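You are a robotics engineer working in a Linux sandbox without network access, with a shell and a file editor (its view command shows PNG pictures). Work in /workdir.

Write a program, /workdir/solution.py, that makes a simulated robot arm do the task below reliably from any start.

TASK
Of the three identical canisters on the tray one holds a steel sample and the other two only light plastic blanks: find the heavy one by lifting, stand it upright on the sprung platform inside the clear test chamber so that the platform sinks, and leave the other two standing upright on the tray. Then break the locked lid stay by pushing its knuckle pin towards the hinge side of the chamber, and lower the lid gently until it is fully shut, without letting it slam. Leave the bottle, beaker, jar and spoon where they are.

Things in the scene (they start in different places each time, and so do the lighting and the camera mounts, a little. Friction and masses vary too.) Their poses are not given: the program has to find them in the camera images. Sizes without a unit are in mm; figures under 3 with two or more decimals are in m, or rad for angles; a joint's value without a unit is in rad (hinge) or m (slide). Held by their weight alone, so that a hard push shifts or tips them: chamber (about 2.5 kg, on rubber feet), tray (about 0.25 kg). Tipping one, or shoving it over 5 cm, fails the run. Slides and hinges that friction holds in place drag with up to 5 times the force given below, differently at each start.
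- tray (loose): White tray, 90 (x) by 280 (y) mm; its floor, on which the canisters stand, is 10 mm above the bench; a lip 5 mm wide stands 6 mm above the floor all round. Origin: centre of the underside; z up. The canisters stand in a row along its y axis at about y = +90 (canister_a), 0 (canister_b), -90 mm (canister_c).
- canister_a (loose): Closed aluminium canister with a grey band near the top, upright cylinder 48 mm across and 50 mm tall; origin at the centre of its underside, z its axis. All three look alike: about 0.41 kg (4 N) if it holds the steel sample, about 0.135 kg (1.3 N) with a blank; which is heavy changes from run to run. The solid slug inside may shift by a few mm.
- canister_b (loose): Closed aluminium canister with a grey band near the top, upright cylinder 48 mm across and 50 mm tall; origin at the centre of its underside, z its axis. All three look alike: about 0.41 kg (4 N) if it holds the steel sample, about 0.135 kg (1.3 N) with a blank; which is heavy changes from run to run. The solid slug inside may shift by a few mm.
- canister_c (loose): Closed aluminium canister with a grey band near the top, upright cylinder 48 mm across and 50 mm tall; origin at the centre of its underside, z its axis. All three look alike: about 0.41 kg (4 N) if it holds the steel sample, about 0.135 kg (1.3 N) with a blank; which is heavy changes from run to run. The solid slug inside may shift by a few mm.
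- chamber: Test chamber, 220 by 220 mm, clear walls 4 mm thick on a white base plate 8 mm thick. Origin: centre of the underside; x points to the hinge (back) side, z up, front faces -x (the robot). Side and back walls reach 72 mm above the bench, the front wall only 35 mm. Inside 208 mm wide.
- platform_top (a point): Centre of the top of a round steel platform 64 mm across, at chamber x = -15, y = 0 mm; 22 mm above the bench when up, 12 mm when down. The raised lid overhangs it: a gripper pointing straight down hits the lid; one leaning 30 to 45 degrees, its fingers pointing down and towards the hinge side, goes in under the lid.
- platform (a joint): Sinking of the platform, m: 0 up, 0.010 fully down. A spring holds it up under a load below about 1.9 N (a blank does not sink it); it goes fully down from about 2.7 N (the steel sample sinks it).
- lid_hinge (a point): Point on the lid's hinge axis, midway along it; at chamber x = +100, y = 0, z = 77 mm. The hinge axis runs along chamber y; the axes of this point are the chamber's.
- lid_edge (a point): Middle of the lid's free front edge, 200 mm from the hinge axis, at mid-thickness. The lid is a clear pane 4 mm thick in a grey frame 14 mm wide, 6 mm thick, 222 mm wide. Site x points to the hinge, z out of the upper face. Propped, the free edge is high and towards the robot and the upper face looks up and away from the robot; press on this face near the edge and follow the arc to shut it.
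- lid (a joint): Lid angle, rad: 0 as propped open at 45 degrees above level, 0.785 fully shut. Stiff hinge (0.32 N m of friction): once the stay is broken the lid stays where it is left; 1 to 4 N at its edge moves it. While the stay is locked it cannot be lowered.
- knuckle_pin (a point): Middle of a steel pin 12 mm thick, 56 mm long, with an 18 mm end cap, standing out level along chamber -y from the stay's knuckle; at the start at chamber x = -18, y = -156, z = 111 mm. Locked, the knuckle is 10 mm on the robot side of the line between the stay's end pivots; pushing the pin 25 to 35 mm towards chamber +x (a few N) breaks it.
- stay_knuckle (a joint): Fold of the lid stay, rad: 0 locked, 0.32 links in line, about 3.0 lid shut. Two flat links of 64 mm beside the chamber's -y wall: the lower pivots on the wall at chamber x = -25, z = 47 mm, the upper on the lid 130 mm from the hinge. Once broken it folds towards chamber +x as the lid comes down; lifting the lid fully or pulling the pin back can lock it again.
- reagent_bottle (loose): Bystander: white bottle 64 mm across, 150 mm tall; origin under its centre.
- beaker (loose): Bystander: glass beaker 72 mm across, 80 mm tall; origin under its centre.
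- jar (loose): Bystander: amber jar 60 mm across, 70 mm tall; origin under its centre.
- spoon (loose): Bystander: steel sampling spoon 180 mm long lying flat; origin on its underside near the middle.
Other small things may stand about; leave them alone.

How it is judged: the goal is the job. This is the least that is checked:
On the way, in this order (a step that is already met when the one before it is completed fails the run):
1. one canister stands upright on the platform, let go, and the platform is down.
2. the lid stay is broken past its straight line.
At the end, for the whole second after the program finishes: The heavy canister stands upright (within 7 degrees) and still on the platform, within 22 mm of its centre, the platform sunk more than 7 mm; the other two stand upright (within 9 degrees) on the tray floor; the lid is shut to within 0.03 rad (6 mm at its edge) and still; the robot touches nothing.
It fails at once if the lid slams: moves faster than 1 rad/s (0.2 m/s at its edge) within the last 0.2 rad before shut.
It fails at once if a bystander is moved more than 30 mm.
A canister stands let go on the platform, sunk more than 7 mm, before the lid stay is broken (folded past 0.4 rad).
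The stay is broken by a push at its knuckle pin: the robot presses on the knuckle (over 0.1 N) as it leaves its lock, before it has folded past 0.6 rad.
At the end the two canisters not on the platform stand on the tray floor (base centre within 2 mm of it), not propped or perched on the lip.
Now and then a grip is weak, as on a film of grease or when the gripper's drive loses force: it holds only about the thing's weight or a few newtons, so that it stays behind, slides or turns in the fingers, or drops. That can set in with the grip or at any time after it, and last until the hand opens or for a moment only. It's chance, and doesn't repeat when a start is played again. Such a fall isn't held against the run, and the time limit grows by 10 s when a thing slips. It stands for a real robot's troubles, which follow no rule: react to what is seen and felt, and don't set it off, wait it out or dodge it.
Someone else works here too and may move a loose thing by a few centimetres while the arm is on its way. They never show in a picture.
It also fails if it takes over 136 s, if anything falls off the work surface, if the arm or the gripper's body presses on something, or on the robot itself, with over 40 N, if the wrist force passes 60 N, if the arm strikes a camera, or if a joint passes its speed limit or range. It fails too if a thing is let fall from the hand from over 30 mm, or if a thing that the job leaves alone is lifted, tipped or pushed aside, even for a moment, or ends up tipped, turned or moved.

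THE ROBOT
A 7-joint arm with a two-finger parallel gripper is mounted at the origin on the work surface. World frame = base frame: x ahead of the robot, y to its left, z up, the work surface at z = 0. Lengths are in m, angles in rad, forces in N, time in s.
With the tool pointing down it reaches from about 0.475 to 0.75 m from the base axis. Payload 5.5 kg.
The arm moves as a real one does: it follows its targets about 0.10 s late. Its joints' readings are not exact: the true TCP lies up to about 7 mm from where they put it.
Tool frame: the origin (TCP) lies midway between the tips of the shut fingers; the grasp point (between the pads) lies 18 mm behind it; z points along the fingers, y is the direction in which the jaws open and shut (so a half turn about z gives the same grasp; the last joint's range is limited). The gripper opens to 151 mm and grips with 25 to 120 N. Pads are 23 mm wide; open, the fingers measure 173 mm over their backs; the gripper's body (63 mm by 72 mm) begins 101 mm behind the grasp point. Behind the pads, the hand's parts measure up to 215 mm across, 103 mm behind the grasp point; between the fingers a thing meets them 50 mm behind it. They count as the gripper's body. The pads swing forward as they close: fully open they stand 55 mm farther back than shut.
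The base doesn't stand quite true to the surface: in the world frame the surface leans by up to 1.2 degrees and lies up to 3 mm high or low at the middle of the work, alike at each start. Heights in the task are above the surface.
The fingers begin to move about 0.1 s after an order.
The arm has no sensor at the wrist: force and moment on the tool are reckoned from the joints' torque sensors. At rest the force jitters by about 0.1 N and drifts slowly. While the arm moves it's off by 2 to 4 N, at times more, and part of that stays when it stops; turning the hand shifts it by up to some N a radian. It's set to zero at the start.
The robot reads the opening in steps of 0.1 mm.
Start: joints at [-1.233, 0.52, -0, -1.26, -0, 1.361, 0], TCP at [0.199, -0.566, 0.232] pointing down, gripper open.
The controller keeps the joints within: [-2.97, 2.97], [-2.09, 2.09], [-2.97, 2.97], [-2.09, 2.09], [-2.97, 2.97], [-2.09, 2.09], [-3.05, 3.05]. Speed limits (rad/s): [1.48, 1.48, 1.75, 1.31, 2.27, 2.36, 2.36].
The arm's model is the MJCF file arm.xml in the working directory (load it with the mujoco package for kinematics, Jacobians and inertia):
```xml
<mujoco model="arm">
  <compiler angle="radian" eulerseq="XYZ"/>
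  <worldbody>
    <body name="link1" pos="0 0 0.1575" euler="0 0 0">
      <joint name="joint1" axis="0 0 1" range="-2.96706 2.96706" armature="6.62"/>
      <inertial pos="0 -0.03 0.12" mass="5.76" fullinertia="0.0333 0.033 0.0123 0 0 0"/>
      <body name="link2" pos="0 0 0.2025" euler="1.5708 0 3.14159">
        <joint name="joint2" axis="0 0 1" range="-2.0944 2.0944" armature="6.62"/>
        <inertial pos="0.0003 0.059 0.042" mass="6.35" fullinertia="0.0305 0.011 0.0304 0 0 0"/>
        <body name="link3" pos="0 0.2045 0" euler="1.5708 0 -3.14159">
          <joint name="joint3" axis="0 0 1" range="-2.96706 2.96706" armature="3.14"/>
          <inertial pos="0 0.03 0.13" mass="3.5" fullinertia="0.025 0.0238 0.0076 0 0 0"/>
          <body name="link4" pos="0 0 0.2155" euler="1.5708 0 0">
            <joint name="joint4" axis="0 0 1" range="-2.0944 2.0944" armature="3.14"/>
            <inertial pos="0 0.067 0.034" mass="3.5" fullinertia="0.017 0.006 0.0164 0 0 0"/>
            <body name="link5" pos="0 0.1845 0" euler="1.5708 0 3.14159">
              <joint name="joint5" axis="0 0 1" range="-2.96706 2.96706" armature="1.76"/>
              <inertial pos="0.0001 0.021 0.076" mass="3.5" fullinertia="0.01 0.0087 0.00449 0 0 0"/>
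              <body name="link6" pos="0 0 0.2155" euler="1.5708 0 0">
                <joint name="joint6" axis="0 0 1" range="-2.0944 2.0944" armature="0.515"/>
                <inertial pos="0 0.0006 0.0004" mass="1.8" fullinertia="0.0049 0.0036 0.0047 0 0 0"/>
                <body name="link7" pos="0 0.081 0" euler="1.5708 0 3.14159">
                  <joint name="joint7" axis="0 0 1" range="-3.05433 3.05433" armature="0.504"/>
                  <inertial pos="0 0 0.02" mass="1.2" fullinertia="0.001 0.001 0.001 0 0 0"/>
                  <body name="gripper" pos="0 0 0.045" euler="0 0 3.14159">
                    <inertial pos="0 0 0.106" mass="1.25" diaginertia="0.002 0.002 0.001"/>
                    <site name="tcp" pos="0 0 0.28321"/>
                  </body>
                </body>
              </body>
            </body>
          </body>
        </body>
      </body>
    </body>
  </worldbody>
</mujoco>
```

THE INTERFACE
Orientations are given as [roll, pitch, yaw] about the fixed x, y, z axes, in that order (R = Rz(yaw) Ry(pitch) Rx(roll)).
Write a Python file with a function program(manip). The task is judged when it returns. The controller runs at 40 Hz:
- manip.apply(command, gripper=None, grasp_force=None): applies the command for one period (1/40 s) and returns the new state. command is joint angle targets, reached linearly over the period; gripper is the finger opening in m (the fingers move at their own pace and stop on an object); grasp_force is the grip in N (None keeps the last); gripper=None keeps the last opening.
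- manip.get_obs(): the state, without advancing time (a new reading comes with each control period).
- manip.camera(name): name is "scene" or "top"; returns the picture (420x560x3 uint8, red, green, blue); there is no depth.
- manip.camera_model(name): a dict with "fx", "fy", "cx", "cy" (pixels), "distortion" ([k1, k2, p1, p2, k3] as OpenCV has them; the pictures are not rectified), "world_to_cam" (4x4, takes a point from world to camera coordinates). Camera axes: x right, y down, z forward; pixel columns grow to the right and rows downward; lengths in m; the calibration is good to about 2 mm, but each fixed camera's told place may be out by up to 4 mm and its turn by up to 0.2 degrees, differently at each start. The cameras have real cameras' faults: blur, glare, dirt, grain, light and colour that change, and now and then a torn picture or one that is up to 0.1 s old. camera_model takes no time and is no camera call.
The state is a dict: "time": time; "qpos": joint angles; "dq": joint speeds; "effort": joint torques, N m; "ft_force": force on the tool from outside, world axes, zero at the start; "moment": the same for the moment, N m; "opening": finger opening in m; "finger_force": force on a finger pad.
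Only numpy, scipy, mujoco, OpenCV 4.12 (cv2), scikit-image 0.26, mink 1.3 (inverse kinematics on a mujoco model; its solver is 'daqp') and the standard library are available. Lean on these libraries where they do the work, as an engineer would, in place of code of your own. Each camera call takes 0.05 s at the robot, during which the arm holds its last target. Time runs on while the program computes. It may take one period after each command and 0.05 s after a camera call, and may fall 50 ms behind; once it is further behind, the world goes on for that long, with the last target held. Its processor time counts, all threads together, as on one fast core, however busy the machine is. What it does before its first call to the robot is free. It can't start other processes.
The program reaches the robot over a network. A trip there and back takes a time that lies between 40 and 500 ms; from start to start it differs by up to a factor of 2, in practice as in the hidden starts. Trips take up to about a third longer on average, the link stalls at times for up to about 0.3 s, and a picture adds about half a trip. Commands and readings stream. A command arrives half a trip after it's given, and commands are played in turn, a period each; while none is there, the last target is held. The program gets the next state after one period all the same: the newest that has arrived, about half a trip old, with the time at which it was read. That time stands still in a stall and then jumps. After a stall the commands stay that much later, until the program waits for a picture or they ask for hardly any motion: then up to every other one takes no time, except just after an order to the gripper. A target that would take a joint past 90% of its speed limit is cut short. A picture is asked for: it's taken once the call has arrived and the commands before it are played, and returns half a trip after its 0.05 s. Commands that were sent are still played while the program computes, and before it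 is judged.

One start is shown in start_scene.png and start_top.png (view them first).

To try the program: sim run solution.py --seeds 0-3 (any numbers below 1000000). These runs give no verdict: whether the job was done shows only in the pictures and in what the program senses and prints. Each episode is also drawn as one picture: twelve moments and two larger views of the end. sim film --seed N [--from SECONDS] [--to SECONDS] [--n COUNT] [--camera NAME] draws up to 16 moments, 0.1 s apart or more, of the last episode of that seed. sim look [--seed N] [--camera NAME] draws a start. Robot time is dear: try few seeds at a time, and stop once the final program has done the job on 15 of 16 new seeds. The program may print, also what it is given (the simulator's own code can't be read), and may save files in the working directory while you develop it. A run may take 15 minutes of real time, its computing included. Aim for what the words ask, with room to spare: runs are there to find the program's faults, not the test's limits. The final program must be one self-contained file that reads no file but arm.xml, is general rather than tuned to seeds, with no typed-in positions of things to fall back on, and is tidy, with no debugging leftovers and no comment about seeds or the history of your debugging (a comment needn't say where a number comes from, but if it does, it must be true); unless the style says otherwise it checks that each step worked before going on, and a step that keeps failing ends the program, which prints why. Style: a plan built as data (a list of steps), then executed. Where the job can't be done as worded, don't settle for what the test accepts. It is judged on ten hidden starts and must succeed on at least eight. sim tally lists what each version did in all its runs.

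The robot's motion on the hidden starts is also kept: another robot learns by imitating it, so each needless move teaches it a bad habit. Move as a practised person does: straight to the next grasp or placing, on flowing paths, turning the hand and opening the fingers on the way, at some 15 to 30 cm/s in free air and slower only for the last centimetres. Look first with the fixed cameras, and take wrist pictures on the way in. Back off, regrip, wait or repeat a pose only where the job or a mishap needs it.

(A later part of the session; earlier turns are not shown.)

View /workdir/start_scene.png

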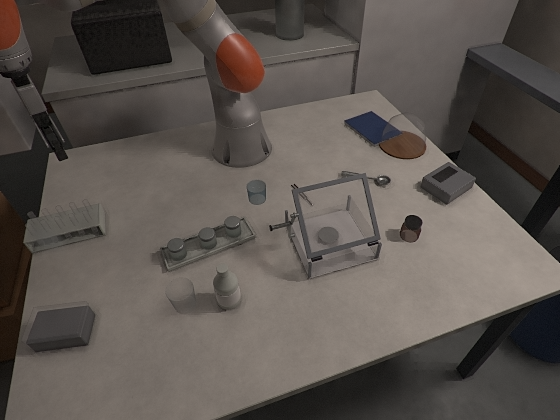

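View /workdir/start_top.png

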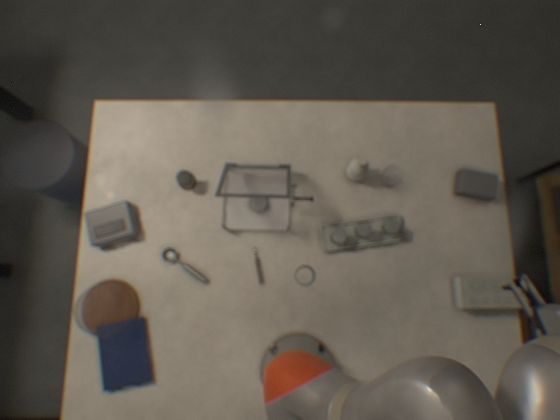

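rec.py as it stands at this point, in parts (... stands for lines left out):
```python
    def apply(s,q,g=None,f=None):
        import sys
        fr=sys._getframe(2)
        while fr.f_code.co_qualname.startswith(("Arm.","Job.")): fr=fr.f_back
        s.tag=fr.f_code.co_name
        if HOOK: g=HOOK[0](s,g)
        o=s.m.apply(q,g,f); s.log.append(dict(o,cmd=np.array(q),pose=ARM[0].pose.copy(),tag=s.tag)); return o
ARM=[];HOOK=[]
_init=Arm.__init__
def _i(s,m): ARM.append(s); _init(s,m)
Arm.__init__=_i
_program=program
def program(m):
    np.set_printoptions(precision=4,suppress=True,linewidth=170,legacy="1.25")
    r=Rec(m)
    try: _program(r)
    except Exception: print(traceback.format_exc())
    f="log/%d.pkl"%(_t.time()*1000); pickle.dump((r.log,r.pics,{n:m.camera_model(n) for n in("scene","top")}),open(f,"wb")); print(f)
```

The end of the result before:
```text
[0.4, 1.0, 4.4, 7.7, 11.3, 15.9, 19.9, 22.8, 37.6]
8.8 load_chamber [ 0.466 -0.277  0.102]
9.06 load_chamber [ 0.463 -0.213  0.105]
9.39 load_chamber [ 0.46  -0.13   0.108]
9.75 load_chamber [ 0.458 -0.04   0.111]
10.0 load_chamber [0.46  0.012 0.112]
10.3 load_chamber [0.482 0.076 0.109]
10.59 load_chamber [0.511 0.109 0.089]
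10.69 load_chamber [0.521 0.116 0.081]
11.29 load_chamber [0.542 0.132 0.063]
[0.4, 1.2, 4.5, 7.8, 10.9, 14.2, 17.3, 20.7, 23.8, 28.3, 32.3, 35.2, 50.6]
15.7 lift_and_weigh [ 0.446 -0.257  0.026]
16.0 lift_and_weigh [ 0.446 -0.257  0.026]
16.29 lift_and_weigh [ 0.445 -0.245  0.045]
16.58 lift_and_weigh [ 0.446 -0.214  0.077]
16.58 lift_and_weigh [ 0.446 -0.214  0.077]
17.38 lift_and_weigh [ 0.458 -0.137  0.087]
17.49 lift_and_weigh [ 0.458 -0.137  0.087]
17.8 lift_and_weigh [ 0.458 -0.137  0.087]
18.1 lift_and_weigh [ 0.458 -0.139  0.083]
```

```bash
cd /workdir; cat > t8.py <<'E'
from pl import *; from solution import *
out=[]
for f in sorted(glob.glob("log/*.pkl")):
    L,pics,cm=pickle.load(open(f,"rb")); L=[l for l in L if l["pose"][4]>.78]; A=lambda k:np.array([l[k] for l in L])
    lev=[np.cross(.31*hand_axes(*l["pose"][3:])[:,2],-UP) for l in L]; ld=np.array([l["moment"]@v/(v@v) for l,v in zip(L,lev)])
    out.append(plot([ld,A("opening")*100,A("pose")[:,2]*100],A("time"),A("tag"),H=330,rng=(0,13)))
cv2.imwrite("a.png",np.vstack(out))
np.set_printoptions(precision=2,linewidth=200)
for f in sorted(glob.glob("log/*.pkl")):
    L,pics,cm=pickle.load(open(f,"rb")); v=View(cm["scene"],pics[-4][3]); ch,_=fit_chamber(v,search_chamber([v]))
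    for p in pics[-4:-2]:
        v=View(cm["scene"],p[3]); an=np.arange(0,1,.05); eye=ch.local(v.eye)
        def sc(a,mode):
            c=pin_point(a); o=bar_outline([(c-.024*Y,c+.02*Y,.0042*X,.0042*UP)],eye)
            if mode==1: return match_in_frame(v,(o[0],o[1],o[2]*0),ch)
            if mode==0: return match_in_frame(v,o,ch)
            return -v.sample(v.grey,ch.world(c-.030*Y)[None,None])[0,0]+4.5
        for m in range(3): print(m,np.array([sc(a,m) for a in an]))
        print()
E
python t8.py
```

View /workdir/a.png

```text
0 [ 0.02  0.39  0.53  0.56  0.33 -0.04 -0.3  -0.34 -0.28 -0.17 -0.07 -0.03 -0.01 -0.01 -0.02 -0.02 -0.03 -0.01 -0.01 -0.  ]
1 [-0.01  0.57  0.6   0.5   0.25  0.42  0.44  0.34  0.23  0.11 -0.03 -0.1  -0.13 -0.13 -0.1  -0.1  -0.11 -0.09 -0.1  -0.1 ]
2 [-0.32 -0.25 -0.21 -0.21 -0.24 -0.29 -0.38 -0.4  -0.4  -0.42 -0.42 -0.42 -0.43 -0.43 -0.43 -0.42 -0.41 -0.4  -0.39 -0.38]

0 [-0.08 -0.14 -0.14 -0.04  0.04  0.12  0.18  0.11 -0.22 -0.35 -0.38 -0.04  0.5   0.75  0.64  0.08 -0.31 -0.43 -0.33 -0.12]
1 [ 0.05  0.15  0.14  0.02 -0.06  0.02  0.11  0.09  0.1   0.27  0.32 -0.06  0.4   0.75  0.64  0.08  0.23  0.37  0.23 -0.01]
2 [-0.47 -0.47 -0.45 -0.44 -0.42 -0.42 -0.41 -0.41 -0.42 -0.43 -0.42 -0.32 -0.29 -0.32 -0.26 -0.25 -0.36 -0.42 -0.41 -0.39]

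0 [-0.07  0.39  0.6   0.48  0.3  -0.11 -0.23 -0.16 -0.02 -0.05 -0.09 -0.09 -0.06  0.01  0.   -0.01 -0.03 -0.05 -0.04  0.  ]
1 [ 0.3   0.58  0.58  0.43  0.18  0.33  0.49  0.37  0.09  0.12  0.07  0.02 -0.02 -0.02 -0.05 -0.1  -0.06 -0.05 -0.09 -0.06]
2 [-0.22 -0.22 -0.24 -0.2  -0.2  -0.31 -0.37 -0.36 -0.35 -0.37 -0.37 -0.38 -0.43 -0.46 -0.46 -0.46 -0.47 -0.47 -0.47 -0.46]

0 [-0.06 -0.14 -0.17 -0.15 -0.04  0.08  0.26  0.22 -0.16 -0.3  -0.33 -0.14  0.53  0.72  0.57  0.14 -0.35 -0.42 -0.3  -0.04]
1 [ 0.06  0.17  0.22  0.19  0.02  0.11  0.24  0.29  0.22  0.32  0.31  0.23  0.46  0.68  0.57  0.04  0.31  0.36  0.26 -0.  ]
2 [-0.53 -0.53 -0.53 -0.53 -0.52 -0.51 -0.5  -0.49 -0.48 -0.44 -0.33 -0.23 -0.2  -0.17 -0.15 -0.18 -0.38 -0.43 -0.43 -0.43]

0 [-0.12 -0.12  0.06 -0.14 -0.17  0.25  0.08 -0.14 -0.08 -0.02  0.09  0.03  0.14  0.06 -0.03 -0.04 -0.12 -0.08  0.    0.  ]
1 [ 0.02  0.18  0.27  0.4   0.11  0.02 -0.03 -0.05 -0.09 -0.06 -0.12 -0.22  0.09  0.05 -0.15 -0.17 -0.12 -0.15 -0.26 -0.28]
2 [-0.21 -0.15 -0.01  0.01 -0.02 -0.25 -0.38 -0.39 -0.4  -0.42 -0.45 -0.47 -0.47 -0.47 -0.48 -0.48 -0.49 -0.49 -0.49 -0.49]

0 [ 0.    0.   -0.05 -0.02 -0.01 -0.01 -0.02 -0.13 -0.13  0.06  0.32  0.01 -0.04 -0.01 -0.1   0.18  0.02 -0.2  -0.07  0.01]
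1 [-0.23 -0.32 -0.23 -0.26 -0.25 -0.29 -0.24 -0.08 -0.06 -0.06  0.2   0.12  0.33  0.39  0.29  0.09 -0.03  0.03 -0.05 -0.22]
2 [-0.21 -0.21 -0.22 -0.22 -0.22 -0.22 -0.23 -0.25 -0.28 -0.29 -0.22 -0.11 -0.05 -0.01 -0.14 -0.32 -0.43 -0.44 -0.43 -0.44]

0 [ 0.09  0.3   0.45  0.4   0.1  -0.32 -0.33 -0.19 -0.08 -0.05 -0.02 -0.05 -0.   -0.02 -0.02  0.02  0.01  0.    0.01  0.02]
1 [ 0.12  0.23  0.37  0.27 -0.1   0.18  0.22 -0.04 -0.18 -0.21 -0.24 -0.18 -0.13 -0.14 -0.21 -0.17 -0.16 -0.18 -0.25 -0.25]
2 [-0.41 -0.3  -0.23 -0.18 -0.24 -0.36 -0.41 -0.41 -0.39 -0.38 -0.38 -0.37 -0.36 -0.35 -0.35 -0.34 -0.32 -0.31 -0.28 -0.26]

0 [-0.13 -0.07 -0.    0.07  0.14  0.09 -0.01 -0.13 -0.3  -0.23 -0.03  0.2   0.53  0.41  0.17 -0.09 -0.28 -0.26 -0.08  0.01]
1 [-0.02 -0.1  -0.19 -0.17 -0.16 -0.06 -0.17 -0.05  0.14  0.05 -0.19  0.01  0.5   0.37 -0.01 -0.1   0.15  0.13 -0.14 -0.23]
2 [-0.49 -0.45 -0.38 -0.33 -0.32 -0.33 -0.35 -0.38 -0.4  -0.4  -0.37 -0.31 -0.31 -0.29 -0.3  -0.37 -0.38 -0.38 -0.36 -0.33]
```

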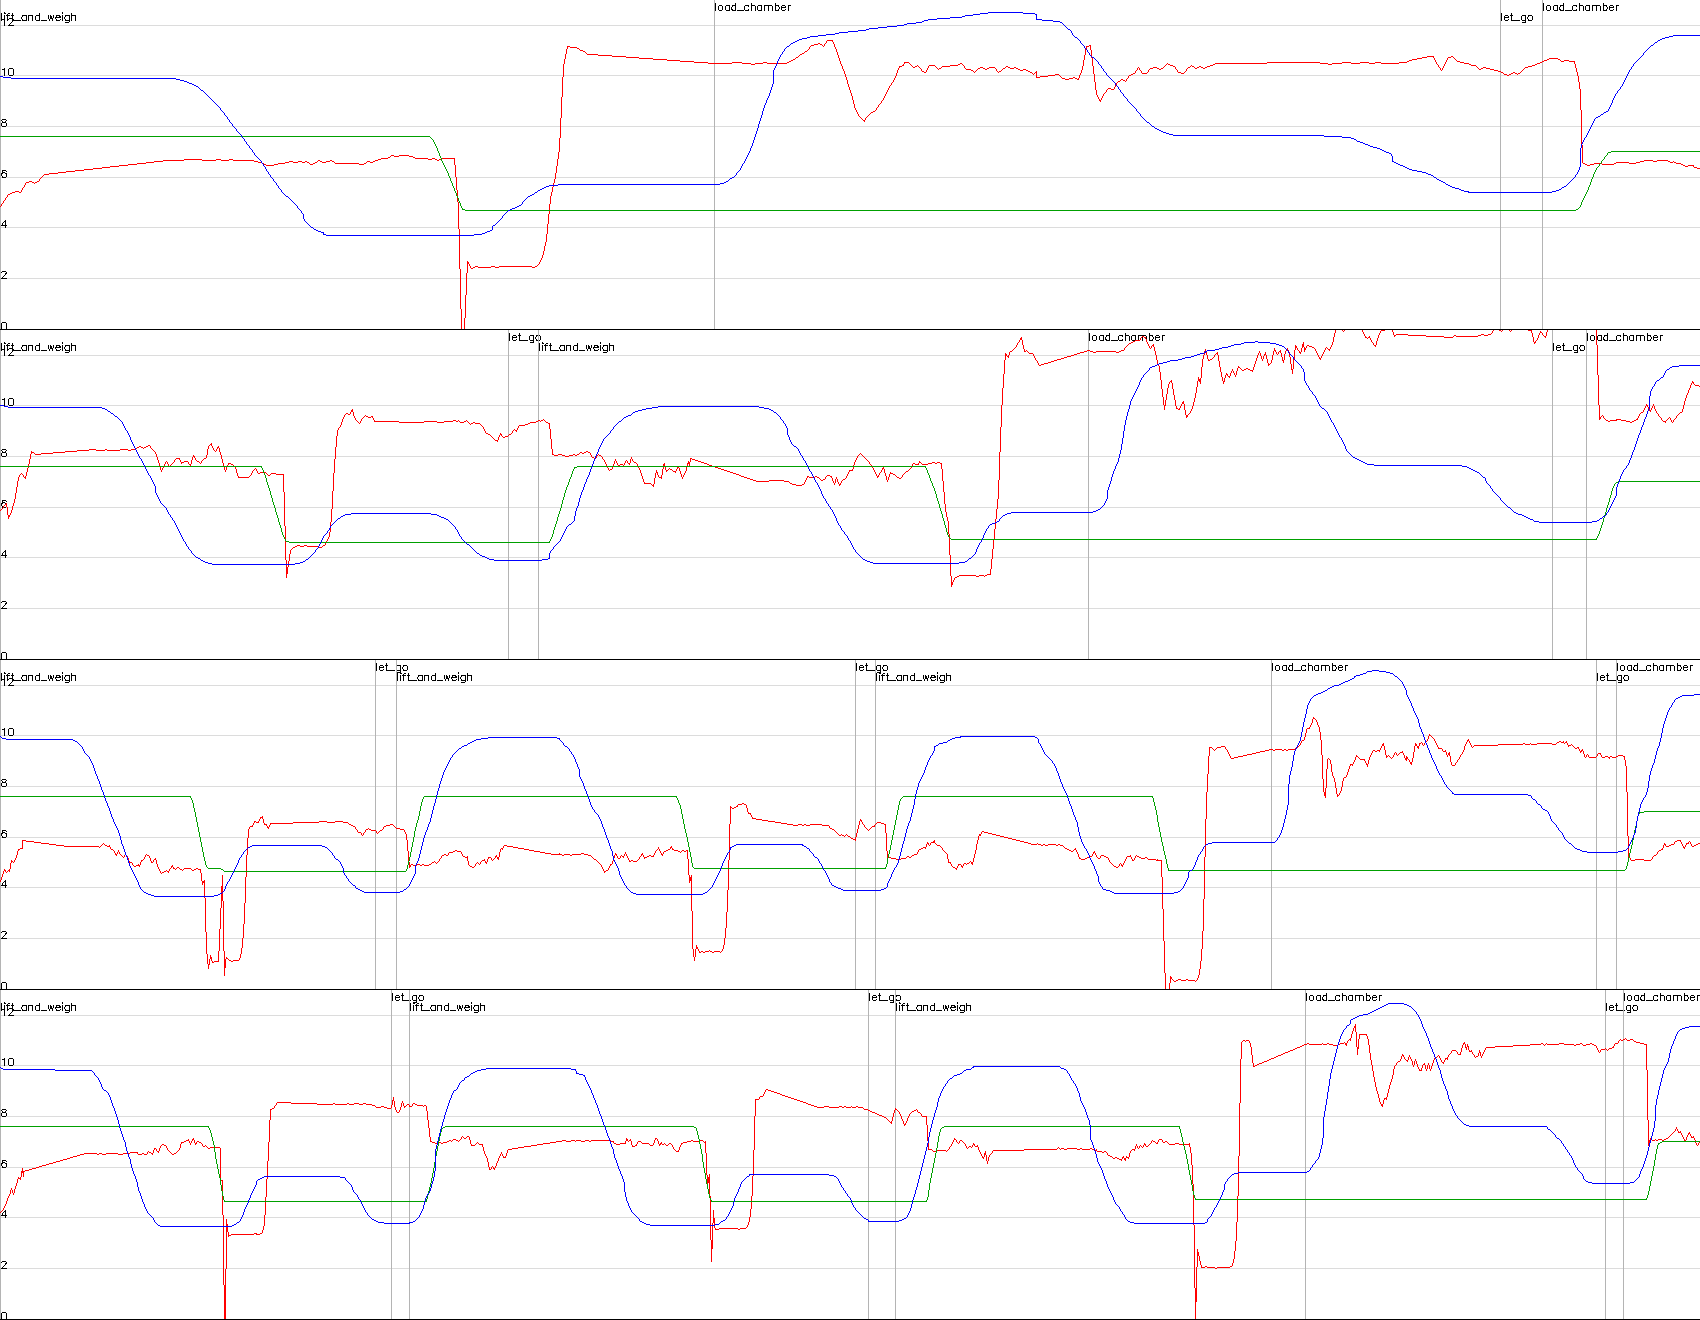

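```bash
cd /workdir; python - <<'E'
s=open("solution.py").read()
def rep(a,b):
    global s
    assert a in s,a
    s=s.replace(a,b)
rep("HAND_RIDES_HIGH = 0.0035\n","HAND_RIDES_HIGH, MORE_PER_LEAN = 0.0035, 0.0057  # above where the joint readings put it; m, m/rad\n")
rep("GRIP_HEIGHT = 0.035","GRIP_HEIGHT = 0.037")
rep("HEAVY_ABOVE = 2.8  # N","LIGHT_BELOW, HEAVY_ABOVE = 2.4, 3.2  # N\nLEAST_ROOM = 0.006")
rep("STAY_BROKEN = 0.42","STAY_BROKEN = 0.40\nLID_SHUT = 0.02")
rep("HINGE = np","CHAMBER_HALF, CHAMBER_FLOOR = 0.110, 0.008\nHINGE = np")
rep("CHAMBER_SEEN, CANISTER_SEEN, HAND_SEEN = 0.25, 0.34, 0.40","CHAMBER_SEEN, HAND_SEEN = 0.25, 0.42\nCANISTER_SEEN, CANISTER_CONFIRMED = 0.36, 0.24  # anywhere; where it is expected")
rep("from typing import Callable\n","from typing import Callable\n"); rep("from itertools","from functools import partial\nfrom itertools")
rep('''def fit_angle(view, chamber, bars, angles):
    """The angle at which a hinged part of the chamber, bars(angle), fits the picture best, and its score."""
    eye = chamber.local(view.eye)
    scores = np.array([match_in_frame(view, bar_outline(bars(angle), eye), chamber) for angle in angles])
''','''def fit_angle(view, chamber, bars, angles, side=1):
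    """The angle at which a hinged part of the chamber, bars(angle), fits the picture best, and its score."""
    eye = chamber.local(view.eye)
    scores = np.array([match_in_frame(view, bar_outline(bars(angle), eye, side), chamber) for angle in angles])
''')
rep('''def bar_outline(bars, eye):
    """Both silhouette edges of dark bars, each given by its ends and two half sides of its section."""''','''def bar_outline(bars, eye, side=1):
    """Both silhouette edges of bars, each given by its ends and two half sides of its section.

    Side 1 is for dark bars, 0 for bars that may glint.
    """''')
rep("return points, np.vstack(tangents), np.ones(len(points))","return points, np.vstack(tangents), np.full(len(points), side)")
rep("def search_canisters(view, centre, reach, first=X, second=Y):","def search_canisters(view, centre, reach, least, first=X, second=Y):")
rep("0.85 * CANISTER_SEEN","0.85 * least"); rep("if score > CANISTER_SEEN:","if score > least:")
rep('''def search_area(view, area, height):
    """Upright canisters that stand anywhere in an area, at a height above the bench, best first."""''','''def search_area(view, area, least):
    """Upright canisters anywhere in an area, taken to stand as high as the tray's floor; best first."""''')
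rep("    hits = [hit for x in xs for y in ys for hit in search_canisters(view, on_bench([x, y], height), tile / 2)]","    hits = [hit for xy in product(xs, ys) for hit in search_canisters(view, on_bench(xy, TRAY_FLOOR), tile / 2, least)]")
rep('''    def hide_hand(''','''    def shows_bare_bench(self, place, radius):
        span = np.linspace(-radius, radius, 25)
        layers = self.sample(self.layers, place + span[:, None, None] * X + span[None, :, None] * Y)
        return layers[..., 2].min() > 0 and np.percentile(np.hypot(layers[..., 0], layers[..., 1]), 97) < 0.06

    def hide_hand(''')
a=s.index("# ---------------------------------------------------------------- motion")
s=s[:a]+'''# ---------------------------------------------------------------- motion

class Arm:
    """Smooth moves through hand poses, the fingers, and the senses."""

    def __init__(self, manip):
        model = mujoco.MjModel.from_xml_path("arm.xml")
        self.solver, self.sensed = mink.Configuration(model), mink.Configuration(model)
        self.hand_task = mink.FrameTask("tcp", "site", position_cost=1.0, orientation_cost=0.4)
        self.elbow_task = mink.PostureTask(model, cost=[0, 0, 0.02, 0, 0, 0, 0])
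        self.elbow_task.set_target(np.zeros(7))
        self.limits = [mink.ConfigurationLimit(model, min_distance_from_limits=0.02)]
        self.manip = manip
        self.state = manip.get_obs()
        self.history = []
        self.target = np.array(self.state["qpos"])
        self.opening = self.state["opening"]
        self.pose = self.measured()

    def measured(self):
        """The hand's pose according to the newest reading."""
        self.sensed.update(np.array(self.state["qpos"]))
        tcp = self.sensed.get_transform_frame_to_world("tcp", "site")
        _, jaws, fingers = tcp.rotation().as_matrix().T
        lean = np.arccos(np.clip(-fingers[2], -1, 1))
        point = tcp.translation() - TIP_AHEAD * fingers + (HAND_RIDES_HIGH + MORE_PER_LEAN * lean) * UP
        return np.r_[point, np.arctan2(jaws[0], -jaws[1]), lean]

    def joints_for(self, pose, near):
        axes = hand_axes(*pose[3:])
        tcp = pose[:3] + TIP_AHEAD * axes[:, 2] - (HAND_RIDES_HIGH + MORE_PER_LEAN * pose[4]) * UP
        self.hand_task.set_target(mink.SE3.from_rotation_and_translation(mink.SO3.from_matrix(axes), tcp))
        self.solver.update(near)
        for _ in range(8):
            step = mink.solve_ik(self.solver, [self.hand_task, self.elbow_task], 1.0, "daqp", 1e-6, limits=self.limits)
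            self.solver.integrate_inplace(step, 1.0)
            error = np.linalg.norm(self.hand_task.compute_error(self.solver))
            if error < 1e-4:
                break
        if error > 0.004:
            raise StepFailed(f"the arm cannot reach {pose.round(3)}")
        return self.solver.q

    def send(self, joints):
        self.target = joints
        self.state = self.manip.apply(joints, self.opening, GRIP_FORCE)
        self.history.append(self.state)

    def hold(self, seconds):
        for _ in range(round(seconds / PERIOD)):
            self.send(self.target)

    def timed_path(self, legs):
        """Rows of joints, pose and opening, one per period, along the legs, with the corners rounded."""
        times, knots = [0.0], [np.r_[self.target, self.pose, self.opening]]
        for pose, speed, *opening in legs:
            start = knots[-1][7:]
            end = np.r_[pose, opening or start[5]]
            count = int(np.linalg.norm((end - start) * [1, 1, 1, 0.2, 0.2, 0]) / 0.02) + 1
            for between in np.linspace(start, end, count + 1)[1:]:
                reachable = hand_pose(between[:3], *between[3:5])
                knots.append(np.r_[self.joints_for(reachable, knots[-1][:7]), reachable, between[5]])
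                change = knots[-1] - knots[-2]
                times.append(times[-1] + max(np.linalg.norm(change[7:10]) / speed,
                                             np.max(np.abs(change[:7]) / JOINT_SPEED), 1e-4))
        window = np.hanning(19)[1:-1]
        ticks = np.arange(-len(window) + 2, times[-1] / PERIOD + len(window)) * PERIOD
        return np.array([np.convolve(np.interp(ticks, times, column), window / window.sum(), "valid")
                         for column in np.transpose(knots)]).T

    def move(self, *legs, abort=None):
        """Flow through legs of (pose, speed) or (pose, speed, opening).

        Brakes and returns False once abort() is true.
        """
        path = self.timed_path(legs)
        for index, row in enumerate(path):
            if abort and abort():
                for tick in index - 1 + np.cumsum(np.linspace(1, 0, 7)[1:]):
                    self.follow(np.array([np.interp(tick, np.arange(len(path)), column) for column in path.T]))
                return False
            self.follow(row)
        return True

    def follow(self, row):
        self.pose, self.opening = row[7:12], round(float(row[12]), 4)
        self.send(row[:7])

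    def feel_down(self, depth, force, lead):
        """Creep down until the upward force on the hand passes force; False if it has not within depth.

        The target never runs more than lead ahead of the reported position, which bounds the
        press however late the readings come.
        """
        start, sunk = self.pose, 0.0
        deadline = self.state["time"] + 2.0 + depth / lead
        while self.state["ft_force"][2] < force:
            reached = start[2] - self.measured()[2]
            if reached > depth or self.state["time"] > deadline:
                return False
            sunk = max(sunk, min(sunk + 3 * lead * PERIOD, reached + lead))
            self.pose = start - np.r_[sunk * UP, 0, 0]
            self.send(self.joints_for(self.pose, self.target))
        return True

    def wait_for(self, condition, seconds):
        deadline = self.state["time"] + seconds
        while not condition() and self.state["time"] < deadline:
            self.send(self.target)

    def settle(self):
        """Wait until the readings show the arm at its target."""
        self.wait_for(lambda: np.abs(self.state["qpos"] - self.target).max() < 0.0015, 1.0)

    def picture(self, camera):
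        picture = self.manip.camera(camera)
        self.state = self.manip.get_obs()
        return picture

    def holds_canister(self):
        return abs(self.state["opening"] - 2 * CAN_RADIUS) < 0.009

    def load(self, state):
        """The weight at the grasp point that would give a reading's moment; it needs a leaning hand."""
        lever = np.cross(FLANGE_BEHIND * hand_axes(*self.pose[3:])[:, 2], -UP)
        return state["moment"] @ lever / (lever @ lever)

    def pushed_hard(self):
        return np.linalg.norm(self.state["ft_force"]) > 25.0


# ---------------------------------------------------------------- what is known

@dataclass(eq=False)
class Canister:
    place: np.ndarray  # centre of its underside
    weight: float = 0.0


@dataclass
class Job:
    """The robot and what it knows about the bench. Places are as the scene camera sees them."""
    arm: Arm
    cameras: dict
    camera_shift: np.ndarray = field(default_factory=lambda: np.zeros(3))
    hand_error: np.ndarray = field(default_factory=lambda: np.zeros(3))  # seen less commanded
    view: View | None = None  # the newest picture
    chamber: Frame | None = None
    tray: Frame | None = None
    canisters: list = field(default_factory=list)
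    heavy: Canister | None = None
    held: Canister | None = None
    way_out: list = field(default_factory=list)  # legs that begin the next move
    lid_angle: float = LID_PROPPED

    def look(self):
        """Take a picture, align the hand with the camera by its fingertips, and blank the hand out."""
        self.arm.hold(0.15)
        self.view = View(self.cameras["scene"], self.arm.picture("scene"), self.camera_shift)
        opening = 2 * CAN_RADIUS if self.held else self.arm.opening
        offset, score = fit_hand(self.view, self.seen_pose(), opening)
        if score > HAND_SEEN:
            self.hand_error = self.hand_error + offset
        self.view.hide_hand(self.seen_pose(), opening, front_only=self.held is not None)

    def sees(self, check):
        """Look and return check(job), taking up to two more pictures while that is false."""
        for _ in range(3):
            self.look()
            if result := check(self):
                break
        return result

    def seen_pose(self):
        return self.arm.pose + np.r_[self.hand_error, 0, 0]

    def go(self, *legs, abort=None):
        legs, self.way_out = [*self.way_out, *legs], []
        return self.arm.move(*legs, abort=abort)

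    def holding_at(self, place, heading, lean):
        """The pose at which the hand holds a canister that is at a place."""
        return hand_pose(place + grip_offset(heading, lean) - self.hand_error, heading, lean)

    def chamber_pose(self, point, heading, lean):
        return hand_pose(self.chamber.world(point) - self.hand_error, self.chamber.yaw + heading, lean)

    def in_chamber(self, place):
        return np.all(np.abs(self.chamber.local(place)[:2]) < CHAMBER_HALF)

    def on_tray(self, place):
        return np.all(np.abs(self.tray.local(place)[:2]) < TRAY_HALF)

    def floor_height(self, place):
        if np.linalg.norm((self.chamber.local(place) - PLATFORM_DOWN)[:2]) < PLATFORM_RADIUS:
            return PLATFORM_DOWN[2]
        return CHAMBER_FLOOR if self.in_chamber(place) else TRAY_FLOOR if self.on_tray(place) else 0.0

    def grounded(self, place):
        """Slide a place along the camera's line of sight onto whatever floor is there."""
        sight = place - self.view.eye
        return place + sight * (on_bench(place, self.floor_height(place))[2] - place[2]) / sight[2]


def tray_under(row):
    across = row[-1] - row[0]
    return Frame(*np.mean(row, axis=0)[:2], np.arctan2(-across[0], across[1]))


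def track_chamber(job):
    """Follow the open chamber should it have been moved; False if it is not seen."""
    chamber, score = fit_chamber(job.view, job.chamber)
    if score < 1.6 * CHAMBER_SEEN:
        afresh = fit_chamber(job.view, search_chamber([job.view]))
        chamber, score = max((chamber, score), afresh, key=lambda fit: fit[1])
    if score > CHAMBER_SEEN and np.linalg.norm(chamber.origin - job.chamber.origin) > 0.003:
        job.chamber = chamber
    return score > CHAMBER_SEEN


def track_canisters(job, reach=0.07):
    """Update the places of the canisters that are seen within reach of where they were; returns those."""
    places = np.array([can.place for can in job.canisters])
    area = np.transpose([places.min(axis=0) - reach, places.max(axis=0) + reach])[:2]
    hits = search_area(job.view, area, CANISTER_CONFIRMED)
    if not hits:
        return []
    scores, found = np.array([score for score, _ in hits]), np.array([job.grounded(place) for _, place in hits])
    distances = np.linalg.norm(places[:, None] - found, axis=-1)
    credible = distances < np.where(scores > CANISTER_SEEN, reach, 0.010)
    gains = np.where(credible, scores - CANISTER_CONFIRMED * (distances / reach) ** 2, 0)
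    seen = [(i, j) for i, j in zip(*linear_sum_assignment(gains, maximize=True)) if credible[i, j]]
    for i, j in seen:
        job.canisters[i].place = found[j]
    shifts = np.array([found[j] - places[i] for i, j in seen if job.on_tray(places[i])])
    if len(shifts) > 1 and np.linalg.norm(shifts, axis=1).min() > 0.008:  # the tray itself was moved
        shift = shifts.mean(axis=0)
        for i, can in enumerate(job.canisters):
            if job.on_tray(places[i]):
                can.place = on_bench(can.place + shift * (i not in dict(seen)), TRAY_FLOOR)
        job.tray = Frame(job.tray.x + shift[0], job.tray.y + shift[1], job.tray.yaw)
    return [job.canisters[i] for i, _ in seen]


def find_held(job):
    """Where the held canister is seen, relative to where it should be; None if it is not seen upright."""
    expected = job.seen_pose()[:3] - grip_offset(*job.arm.pose[3:])
    sideways = unit(np.cross(UP, job.view.eye - expected))
    hits = search_canisters(job.view, expected - 0.009 * UP, 0.0175, CANISTER_CONFIRMED, sideways, UP)
    return next((place - expected for _, place in hits if abs((place - expected) @ sideways) < 0.010), None)


def is_loaded(job):
    """Whether a canister stands in the middle of the sunk platform.

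    On a platform that had stayed up it would seem a centimetre farther from the camera.
    """
    centre = job.chamber.world(PLATFORM_DOWN)
    nearer = unit((job.view.eye - centre) * [1, 1, 0])
    hits = search_canisters(job.view, centre, 0.021, CANISTER_CONFIRMED)
    return bool(hits) and np.linalg.norm(hits[0][1] - centre) < 0.014 and (hits[0][1] - centre) @ nearer > -0.007


# ---------------------------------------------------------------- handling a canister

@dataclass
class Grasp:
    pose: np.ndarray
    opening: float
    room: float


def obstacles_around(job, can):
    """Points on the chamber, the tray's lip and the other canisters."""
    rim = circle(CAN_RADIUS, CAN_HEIGHT, np.linspace(0, 2 * np.pi, 16))[0]
    return np.vstack([job.chamber.world(CHAMBER_OBSTACLES)] +
                     [other.place + rim for other in job.canisters if other is not can]) - job.hand_error


def choose_grasp(job, can, place, leans=(CARRY_LEAN,)):
    """A grasp of the canister at a place: roomy first, and then as near to square across the tray as may be."""
    obstacles = obstacles_around(job, can)
    obstacles = obstacles[np.linalg.norm(obstacles - place, axis=1) < 0.42]
    square = job.tray.yaw - np.pi / 2 + 0.15
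    options = []
    for lean in leans:
        outmost = reach_heading(place + GRIP_HEIGHT * UP - job.hand_error, lean)
        for heading in np.unique(np.minimum(square + np.arange(-0.45, 1.6, 0.15), outmost)):
            pose = job.holding_at(place, heading, lean)
            for opening, penalty in ((0.076, 0.0), (0.064, 0.004)):
                room = min(clearance(step, opening, obstacles) for step in np.linspace(pose, backed_off(pose), 3))
                merit = min(room, 0.015) - penalty - 0.004 * abs(heading - square)
                options.append((merit, Grasp(pose, opening, room)))
    return max(options, key=lambda option: option[0])[1]


def plan_pick(job, can):
    """The leaning grasp that goes in under the lid or, where that has no room, a steeper one."""
    grasp = choose_grasp(job, can, can.place)
    if grasp.room < LEAST_ROOM:
        grasp = choose_grasp(job, can, can.place, leans=(0.0, 0.25, 0.5))
    if grasp.room < LEAST_ROOM / 2:
        raise StepFailed("there is no room for the hand at the canister")
    return grasp


def approach(job, can):
    """Bring the hand over a canister, look again and return the grasp for where it now is."""
    grasp = plan_pick(job, can)
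    for _ in range(3):
        job.go((backed_off(grasp.pose), FAST, grasp.opening))
        if not job.sees(lambda job: track_chamber(job) and can in track_canisters(job)):
            raise StepFailed("the canister is not where it was")
        planned, grasp = grasp, plan_pick(job, can)
        if grasp.pose[4] == planned.pose[4]:
            break
    return grasp


def close_on(job, can, grasp):
    """Go down from over a canister and grip it."""
    arm = job.arm
    above = backed_off(grasp.pose)
    off_line = np.linalg.norm((above - arm.pose) * [1, 1, 1, 0.05, 0.05]) > 0.012
    arm.opening = grasp.opening
    if arm.move(*[(above, 1.5 * NEAR)] * int(off_line), (grasp.pose, 1.2 * NEAR), abort=arm.pushed_hard):
        arm.opening = 0.0
        arm.wait_for(lambda: arm.state["finger_force"] > 0.5 * GRIP_FORCE or arm.state["opening"] < 0.035, 1.5)
        if arm.holds_canister():
            job.held = can
            return
    let_go(job, grasp.opening)
    raise StepFailed("the fingers did not get hold of the canister")


def let_go(job, opening):
    job.arm.opening, job.held = opening, None
    job.arm.hold(0.25)
    job.way_out = [(shifted(backed_off(job.arm.pose), -0.004 * UP), 1.5 * NEAR)]


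def set_down(job, pose, opening, slip):
    """Lower the held canister, which hangs off its place in the hand by slip, and let it go.

    The pose is the one for no slip. If the slip is None, the floor is found by feel.
    """
    arm = job.arm
    if slip is None:
        arm.settle()
        arm.feel_down(arm.pose[2] - pose[2], arm.state["ft_force"][2] + 4.0, 0.0015)
    else:
        arm.move((shifted(pose, (max(-slip[2], 0.0) + 0.001) * UP), 1.5 * GENTLE))
    let_go(job, opening)


def open_spot(job, can):
    """The nearest bare patch of bench by the tray at which the leaning grasp has room."""
    beside = [[-0.095, 0.09, 0], [-0.095, 0.0, 0], [-0.095, -0.09, 0], [0.0, -0.21, 0]]
    for spot in sorted(job.tray.world(beside), key=lambda spot: np.linalg.norm(spot - can.place)):
        if (np.hypot(*spot[:2]) > MIN_WRIST_REACH and job.view.shows_bare_bench(spot, 0.032)
                and choose_grasp(job, can, spot).room > 2 * LEAST_ROOM):
            return spot
    raise StepFailed("there is no open spot at which to regrip the canister")


def stand_in_the_open(job, can, grasp):
    """Move a canister, with a steep grasp, to where the leaning grasp has room."""
    arm, spot = job.arm, open_spot(job, can)
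    close_on(job, can, grasp)
    there = job.holding_at(spot, *grasp.pose[3:])
    height = (0.100 if job.in_chamber(can.place) else 0.080) * UP
    carry(job, (shifted(backed_off(grasp.pose), height - 0.070 * UP), 1.5 * NEAR), (shifted(there, height), FAST),
          (shifted(there, 0.025 * UP), 1.5 * NEAR))
    job.look()
    can.place = spot
    set_down(job, job.holding_at(spot, *arm.pose[3:]), grasp.opening, find_held(job))


def carry(job, *legs):
    """Move with a canister in the hand, and stop should it fall."""
    arm = job.arm
    if not (arm.move(*legs, abort=lambda: not arm.holds_canister()) and arm.holds_canister()):
        dropped(job)


def dropped(job):
    job.held.place, job.held = on_bench(job.arm.measured()), None
    raise StepFailed("the canister fell out of the fingers")


def carrying(job, point):
    """The pose that holds a canister at a point of the chamber, the fingers as near to the hinge as reach allows."""
    place = job.chamber.world(point)
    heading = min(reach_heading(place + GRIP_HEIGHT * UP - job.hand_error, CARRY_LEAN), job.chamber.yaw)
    return job.holding_at(place, heading, CARRY_LEAN)


def stand_on_platform(job):
    """Carry the held canister in under the lid and let it go on the half-sunk platform."""
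    arm, can = job.arm, job.held
    way_in = [] if job.in_chamber(can.place) else [[-0.090, -0.050, 0.094]]
    if job.chamber.local(can.place)[1] < -CHAMBER_HALF:
        way_in.insert(0, [-0.108, -0.135, 0.097])
    poses = [carrying(job, point) for point in way_in]
    near = carrying(job, [-0.050, -0.012, 0.056])
    risen = shifted(arm.pose, ((poses + [near])[0][2] - 0.012 - arm.pose[2]) * UP)
    carry(job, *[(pose, FAST) for pose in [risen] + poses], (near, 1.5 * NEAR))
    if not job.sees(track_chamber):
        raise StepFailed("the chamber is not in sight")
    slip = find_held(job)
    slip = np.array([0.0, 0.0, -0.008]) if slip is None else np.minimum(slip, [np.inf, np.inf, 0.0])
    target = PLATFORM_UP - slip @ job.chamber.axes
    carry(job, (carrying(job, target + 0.012 * UP), NEAR), (carrying(job, target - 0.004 * UP), GENTLE))
    can.place = job.chamber.world(PLATFORM_DOWN)
    let_go(job, 0.070)


# ---------------------------------------------------------------- the steps

def survey(job):
    """Find the chamber and the canisters, and split the difference between the two cameras."""
    picture = job.arm.picture("scene")
    views = [View(job.cameras["scene"], picture), View(job.cameras["top"], job.arm.picture("top"))]
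    rough = search_chamber(views)
    (oblique, score), (above, top_score) = (fit_chamber(view, rough) for view in views)
    if min(score, top_score) < CHAMBER_SEEN or np.linalg.norm(above.origin - oblique.origin) > 0.025:
        raise StepFailed("the chamber is not in sight")
    job.camera_shift = (above.origin - oblique.origin) / 2
    job.chamber = Frame(*(oblique.origin + job.camera_shift)[:2], oblique.yaw)
    job.view = View(job.cameras["scene"], picture, job.camera_shift)
    row = best_row(search_area(job.view, WORK_AREA, 0.9 * CANISTER_SEEN))
    if row is None:
        raise StepFailed("there is no row of three canisters in sight")
    job.canisters = [Canister(on_bench(place, TRAY_FLOOR)) for place in row]
    job.tray = tray_under(row)


def lift_and_weigh(job, index):
    """Lift a canister and weigh it. A light one is put back; the heavy one stays in the hand."""
    arm, can = job.arm, job.canisters[index]
    grasp = approach(job, can)
    if grasp.pose[4] < CARRY_LEAN:
        stand_in_the_open(job, can, grasp)
        grasp = approach(job, can)
    arm.history.clear()
    close_on(job, can, grasp)
    empty = np.median([arm.load(state) for state in arm.history if state["opening"] > 2 * CAN_RADIUS + 0.01])
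    carry(job, (shifted(grasp.pose, WEIGH_LIFT * UP), NEAR))
    job.look()
    arm.settle()
    if not arm.holds_canister():
        dropped(job)
    can.weight, slip = arm.load(arm.state) - empty, find_held(job)
    print(f"canister {index + 1} weighs {can.weight:.1f} N")
    slipped = slip is not None and slip[2] < -0.008
    if not slipped and (can.weight > HEAVY_ABOVE or can is job.heavy):
        job.heavy = can
        return
    set_down(job, grasp.pose, grasp.opening, slip)
    if slipped or arm.pose[2] - grasp.pose[2] > 0.009:
        raise StepFailed("the canister slid in the fingers")
    if can.weight > LIGHT_BELOW:
        raise StepFailed("its weight is neither a blank's nor the sample's")


def find_again(job):
    """After a mishap: get the hand out of the way and find the canisters where they now stand."""
    arm = job.arm
    if job.held or job.way_out:
        return
    local = job.chamber.local(arm.pose[:3])
    if local[1] > -0.22:
        job.go((job.chamber_pose([min(local[0], -0.125), local[1], 0.165], -1.1, CARRY_LEAN), 2 * NEAR))
    else:
        job.go((shifted(arm.pose, (0.165 - local[2]) * UP), 2 * NEAR))
    if not job.sees(lambda job: track_chamber(job) and len(track_canisters(job, 0.16)) == len(job.canisters)):
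        raise StepFailed("a canister is no longer seen standing upright")


def pushing(job, travel):
    """The pose at which the back of the shut fingers has pushed the pin by travel."""
    pin = pin_point(STAY_LOCKED)
    return job.chamber_pose(pin + [travel - 0.017, -0.005, -0.003 - 0.4 * max(travel, 0)], -np.pi / 2, 0.0)


def pressing(job, angle):
    """The pose at which the fingertips touch the lid's upper face."""
    return job.chamber_pose(lid_point(angle, PRESS_RADIUS) + [0.011, 0, TIP_AHEAD + 0.002], -np.pi / 2, 0.0)


def load_chamber(job):
    """Stand the heavy canister on the platform, and check it from in front of the pin."""
    if job.heavy is None:
        raise StepFailed("no canister is heavy enough to be the sample")
    if job.held is None and not is_loaded(job):
        lift_and_weigh(job, job.canisters.index(job.heavy))
    if job.held:
        stand_on_platform(job)
    job.go((job.chamber_pose([-0.115, -0.030, 0.135], -1.1, 0.45), FAST),
           (job.chamber_pose([-0.105, -0.162, 0.125], -np.pi / 2, 0.0), FAST, 0.0), (pushing(job, -0.030), FAST))
    if not job.sees(lambda job: track_chamber(job) and is_loaded(job)):
        raise StepFailed("no canister stands in the middle of the sunk platform")


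def break_stay(job):
    """Push the pin past the stay's straight line, and check it from above the lid."""
    job.go((pushing(job, -0.008), NEAR), (pushing(job, 0.032), 1.5 * GENTLE), abort=job.arm.pushed_hard)
    job.go((shifted(pushing(job, 0.005), 0.03 * UP), 1.5 * NEAR), *[(pose, FAST) for pose in over_the_lid(job)])
    if not job.sees(stay_is_broken):
        raise StepFailed("the stay is still locked")


def over_the_lid(job):
    """Poses from above the pin to just over the propped lid."""
    above, pin = shifted(pressing(job, LID_PROPPED), 0.010 * UP), pushing(job, 0.0)
    return [shifted(pin, (above[2] + 0.025 - pin[2]) * UP), shifted(above, 0.025 * UP), above]


def stay_is_broken(job):
    stay, _ = fit_angle(job.view, job.chamber, pin_bars, np.arange(0.0, 1.1, 0.025), side=0)
    job.lid_angle, score = fit_angle(job.view, job.chamber, lid_bars, np.arange(0.56, 0.82, 0.01))
    return stay > STAY_BROKEN and score > CHAMBER_SEEN


def back_to_the_pin(job):
    job.go(*[(pose, FAST) for pose in over_the_lid(job)[-2::-1]], (pushing(job, -0.030), 1.5 * NEAR))
    if not job.sees(track_chamber):
        raise StepFailed("the chamber is not in sight")


def measure_lid(job, most):
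    job.lid_angle, score = fit_angle(job.view, job.chamber, lid_bars, np.arange(-0.05, most, 0.005))
    return score > CHAMBER_SEEN


def shut_lid(job):
    """Press the lid down along its arc, feel it seat, lift the hand away and check it."""
    arm, ajar = job.arm, 0.06
    arc = np.linspace(max(job.lid_angle, ajar), ajar, 10)
    gave_way = job.go(*[(pressing(job, angle), NEAR if angle > 0.25 else 1.5 * GENTLE) for angle in arc],
                      abort=arm.pushed_hard)
    if gave_way and job.sees(partial(measure_lid, most=0.2)):
        drag = arm.state["ft_force"][2]
        gap = min(job.lid_angle, ajar) * PRESS_RADIUS
        arm.move((shifted(arm.pose, -max(gap - 0.0005, 0.0) * UP), GENTLE))
        arm.settle()
        arm.feel_down(0.010, drag + 7.0, 0.0007)
    arm.move((shifted(arm.pose, 0.07 * UP), 2 * NEAR))
    if not job.sees(lambda job: measure_lid(job, 0.2 if gave_way else 0.82) and job.lid_angle < LID_SHUT):
        raise StepFailed("the lid is not shut")


def check_result(job):
    """See that the sample is in place and that the blanks stand on the tray."""
    def all_in_place(job):
        seen = track_canisters(job)
        return is_loaded(job) and all(can in seen and job.on_tray(can.place)
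                                      for can in job.canisters if can is not job.heavy)

    if not (all_in_place(job) or job.sees(all_in_place)):
        raise StepFailed("a canister is not seen where it belongs")


# ---------------------------------------------------------------- the plan

@dataclass
class Step:
    name: str
    action: Callable
    needed: Callable = lambda job: True
    before_retry: Callable = lambda job: None
    tries: int = 3


def build_plan():
    weighing = [Step(f"weigh canister {index + 1}", partial(lift_and_weigh, index=index),
                     needed=lambda job: job.heavy is None, before_retry=find_again, tries=4) for index in range(3)]
    return [
        Step("survey the bench", survey),
        *weighing,
        *weighing,  # only if a weak grip made the sample seem light
        Step("load the chamber", load_chamber, before_retry=find_again, tries=4),
        Step("break the stay", break_stay, before_retry=back_to_the_pin),
        Step("shut the lid", shut_lid),
        Step("check the result", check_result, tries=1),
    ]


def execute(plan, job):
    for step in plan:
        if not step.needed(job):
            continue
        for attempt in range(step.tries):
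            try:
                if attempt:
                    step.before_retry(job)
                step.action(job)
                break
            except StepFailed as reason:
                print(f"{step.name}: {reason}")
        else:
            print(f"Stopped: could not {step.name}.")
            return
    print("Done: the sample is on the platform and the lid is shut.")


def program(manip):
    execute(build_plan(), Job(Arm(manip), {name: manip.camera_model(name) for name in ("scene", "top")}))
'''
rep("PLATFORM_UP = np","PLATFORM_RADIUS = 0.032\nPLATFORM_UP = np")
rep("TRAY_FLOOR, TRAY_LIP, TRAY_HALF = 0.010, 0.016,","TRAY_FLOOR, TRAY_HALF = 0.010,")
rep("Points on the chamber, the tray's lip and the other canisters.","Points on the chamber and on the other canisters.")
open("solution.py","w").write(s)

r=open("rec.py").read()
r=r.replace("ARM=[];HOOK=[]",'''ARM=[];HOOK=[]
def _spy(name,fmt):
    f=globals()[name]
    def g(*a,**k):
        r=f(*a,**k); t=fmt(r,a)
        if t: print("   ",round(ARM[0].state["time"],1),name,t)
        return r
    globals()[name]=g
_spy("fit_hand",lambda r,a:(r[0][:2]*1e3).round(1).tolist()+[round(r[1],2)] if np.abs(r[0]).max()>.004 else None)
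_spy("search_canisters",lambda r,a:str([(round(s,2),((p-a[1]-(0.009*UP if len(a)>4 else 0))*1e3).round(1).tolist()) for s,p in r]) if a[2]<.03 else None)
_spy("fit_angle",lambda r,a:np.round(r,3).tolist())
_spy("plan_pick",lambda r,a:r if r.room<.012 or r.pose[4]<.7 else None)''').replace('("Arm.","Job.")','("Arm.","Job.","carry")')
open("rec.py","w").write(r)
E
cat > mc.py <<'E'
from solution import *
np.set_printoptions(precision=3,suppress=True,linewidth=170)
class M:
    def get_obs(s): return dict(qpos=np.array([-1.233,.52,0,-1.26,0,1.361,0]),opening=.15)
rng=np.random.default_rng(0); U=rng.uniform; R=[]; arm=Arm(M())
for k in range(80):
    job=Job(arm,{}); job.chamber=Frame(U(.53,.635),U(.11,.22),U(-.16,.16)); job.tray=Frame(U(.445,.505),U(-.26,-.2),U(-.2,.2))
    job.canisters=[Canister(job.tray.world([U(-.005,.005),y+U(-.005,.005),.01])) for y in(-.09,0,.09)]
    G=choose_grasp(job,job.canisters[2],job.canisters[2].place)
    if G.room<LEAST_ROOM: print("cramped",plan_pick(job,job.canisters[2])); continue
    arm.__init__(M()); obs=job.chamber.world(CHAMBER_OBSTACLES); g=G.pose; r=[]; Q=[]; a=U(0,6.28); sh=.03*turn(a)@X
    def run(legs,op,ob=obs):
        P=arm.timed_path([(l,FAST) for l in legs]); arm.target=P[-1,:7]; arm.pose=P[-1,7:12]; Q.extend(P[:,:7])
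        r.append(min(clearance(p[7:12],op,ob) for p in P[::2])); return P
    run([backed_off(g),g],G.opening)
    corner=carrying(job,[-.108,-.135,.097]); P=run([shifted(g,(corner[2]-.012-g[2])*UP),corner,carrying(job,[-.09,-.05,.094]),carrying(job,[-.05,-.012,.056])],.048)
    def cd(p):
        d=obs+sh-(p[:3]-grip_offset(*p[3:])+.025*UP); return np.hypot(np.maximum(np.hypot(d[:,0],d[:,1])-.024,0),np.maximum(abs(d[:,2])-.025,0)).min()
    P=P[[job.chamber.local(p[7:10])[1]>-.2 for p in P]]
    r.append(min(cd(p[7:12]) for p in P)); r.append(min(clearance(p[7:12],.048,obs+sh) for p in P[::2]))
    run([carrying(job,PLATFORM_UP+.012*UP),carrying(job,PLATFORM_UP-.004*UP)],.048)
    run([backed_off(arm.pose),job.chamber_pose([-0.115, -0.030, 0.135], -1.1, 0.45)],.07)
    run([job.chamber_pose([-0.105, -0.162, 0.125], -np.pi / 2, 0),pushing(job,-.03)],0.03)
    R.append(np.r_[r,np.abs(Q).max(0)])
print(np.percentile(R,[0,5,50,100],axis=0))
E
python mc.py
```

```text
cramped Grasp(pose=array([ 0.497, -0.132,  0.043, -1.422,  0.   ]), opening=0.076, room=np.float64(0.03209277895979609))
cramped Grasp(pose=array([ 0.465, -0.158,  0.042, -1.231,  0.   ]), opening=0.076, room=np.float64(0.03375986072984935))
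cramped Grasp(pose=array([ 0.512, -0.16 ,  0.043, -1.591,  0.   ]), opening=0.076, room=np.float64(0.050519156326288096))
cramped Grasp(pose=array([ 0.486, -0.138,  0.043, -1.479,  0.   ]), opening=0.076, room=np.float64(0.03928066138114503))
cramped Grasp(pose=array([ 0.491, -0.137,  0.043, -1.584,  0.   ]), opening=0.076, room=np.float64(0.05661701665019068))
cramped Grasp(pose=array([ 0.495, -0.158,  0.043, -1.591,  0.   ]), opening=0.076, room=np.float64(0.050986923184785704))
[[ 0.006 -0.009  0.007 -0.005  0.024  0.011  0.014  1.233  0.697  0.     2.055  1.328  1.361  2.525]
 [ 0.014  0.016  0.017  0.006  0.027  0.013  0.014  1.233  0.698  0.     2.059  1.358  1.361  2.531]
 [ 0.04   0.035  0.022  0.029  0.036  0.017  0.014  1.233  0.713  0.     2.06   1.562  1.361  2.598]
 [ 0.096  0.04   0.024  0.04   0.047  0.022  0.014  1.233  0.955  0.     2.06   1.954  1.411  2.66 ]]
```

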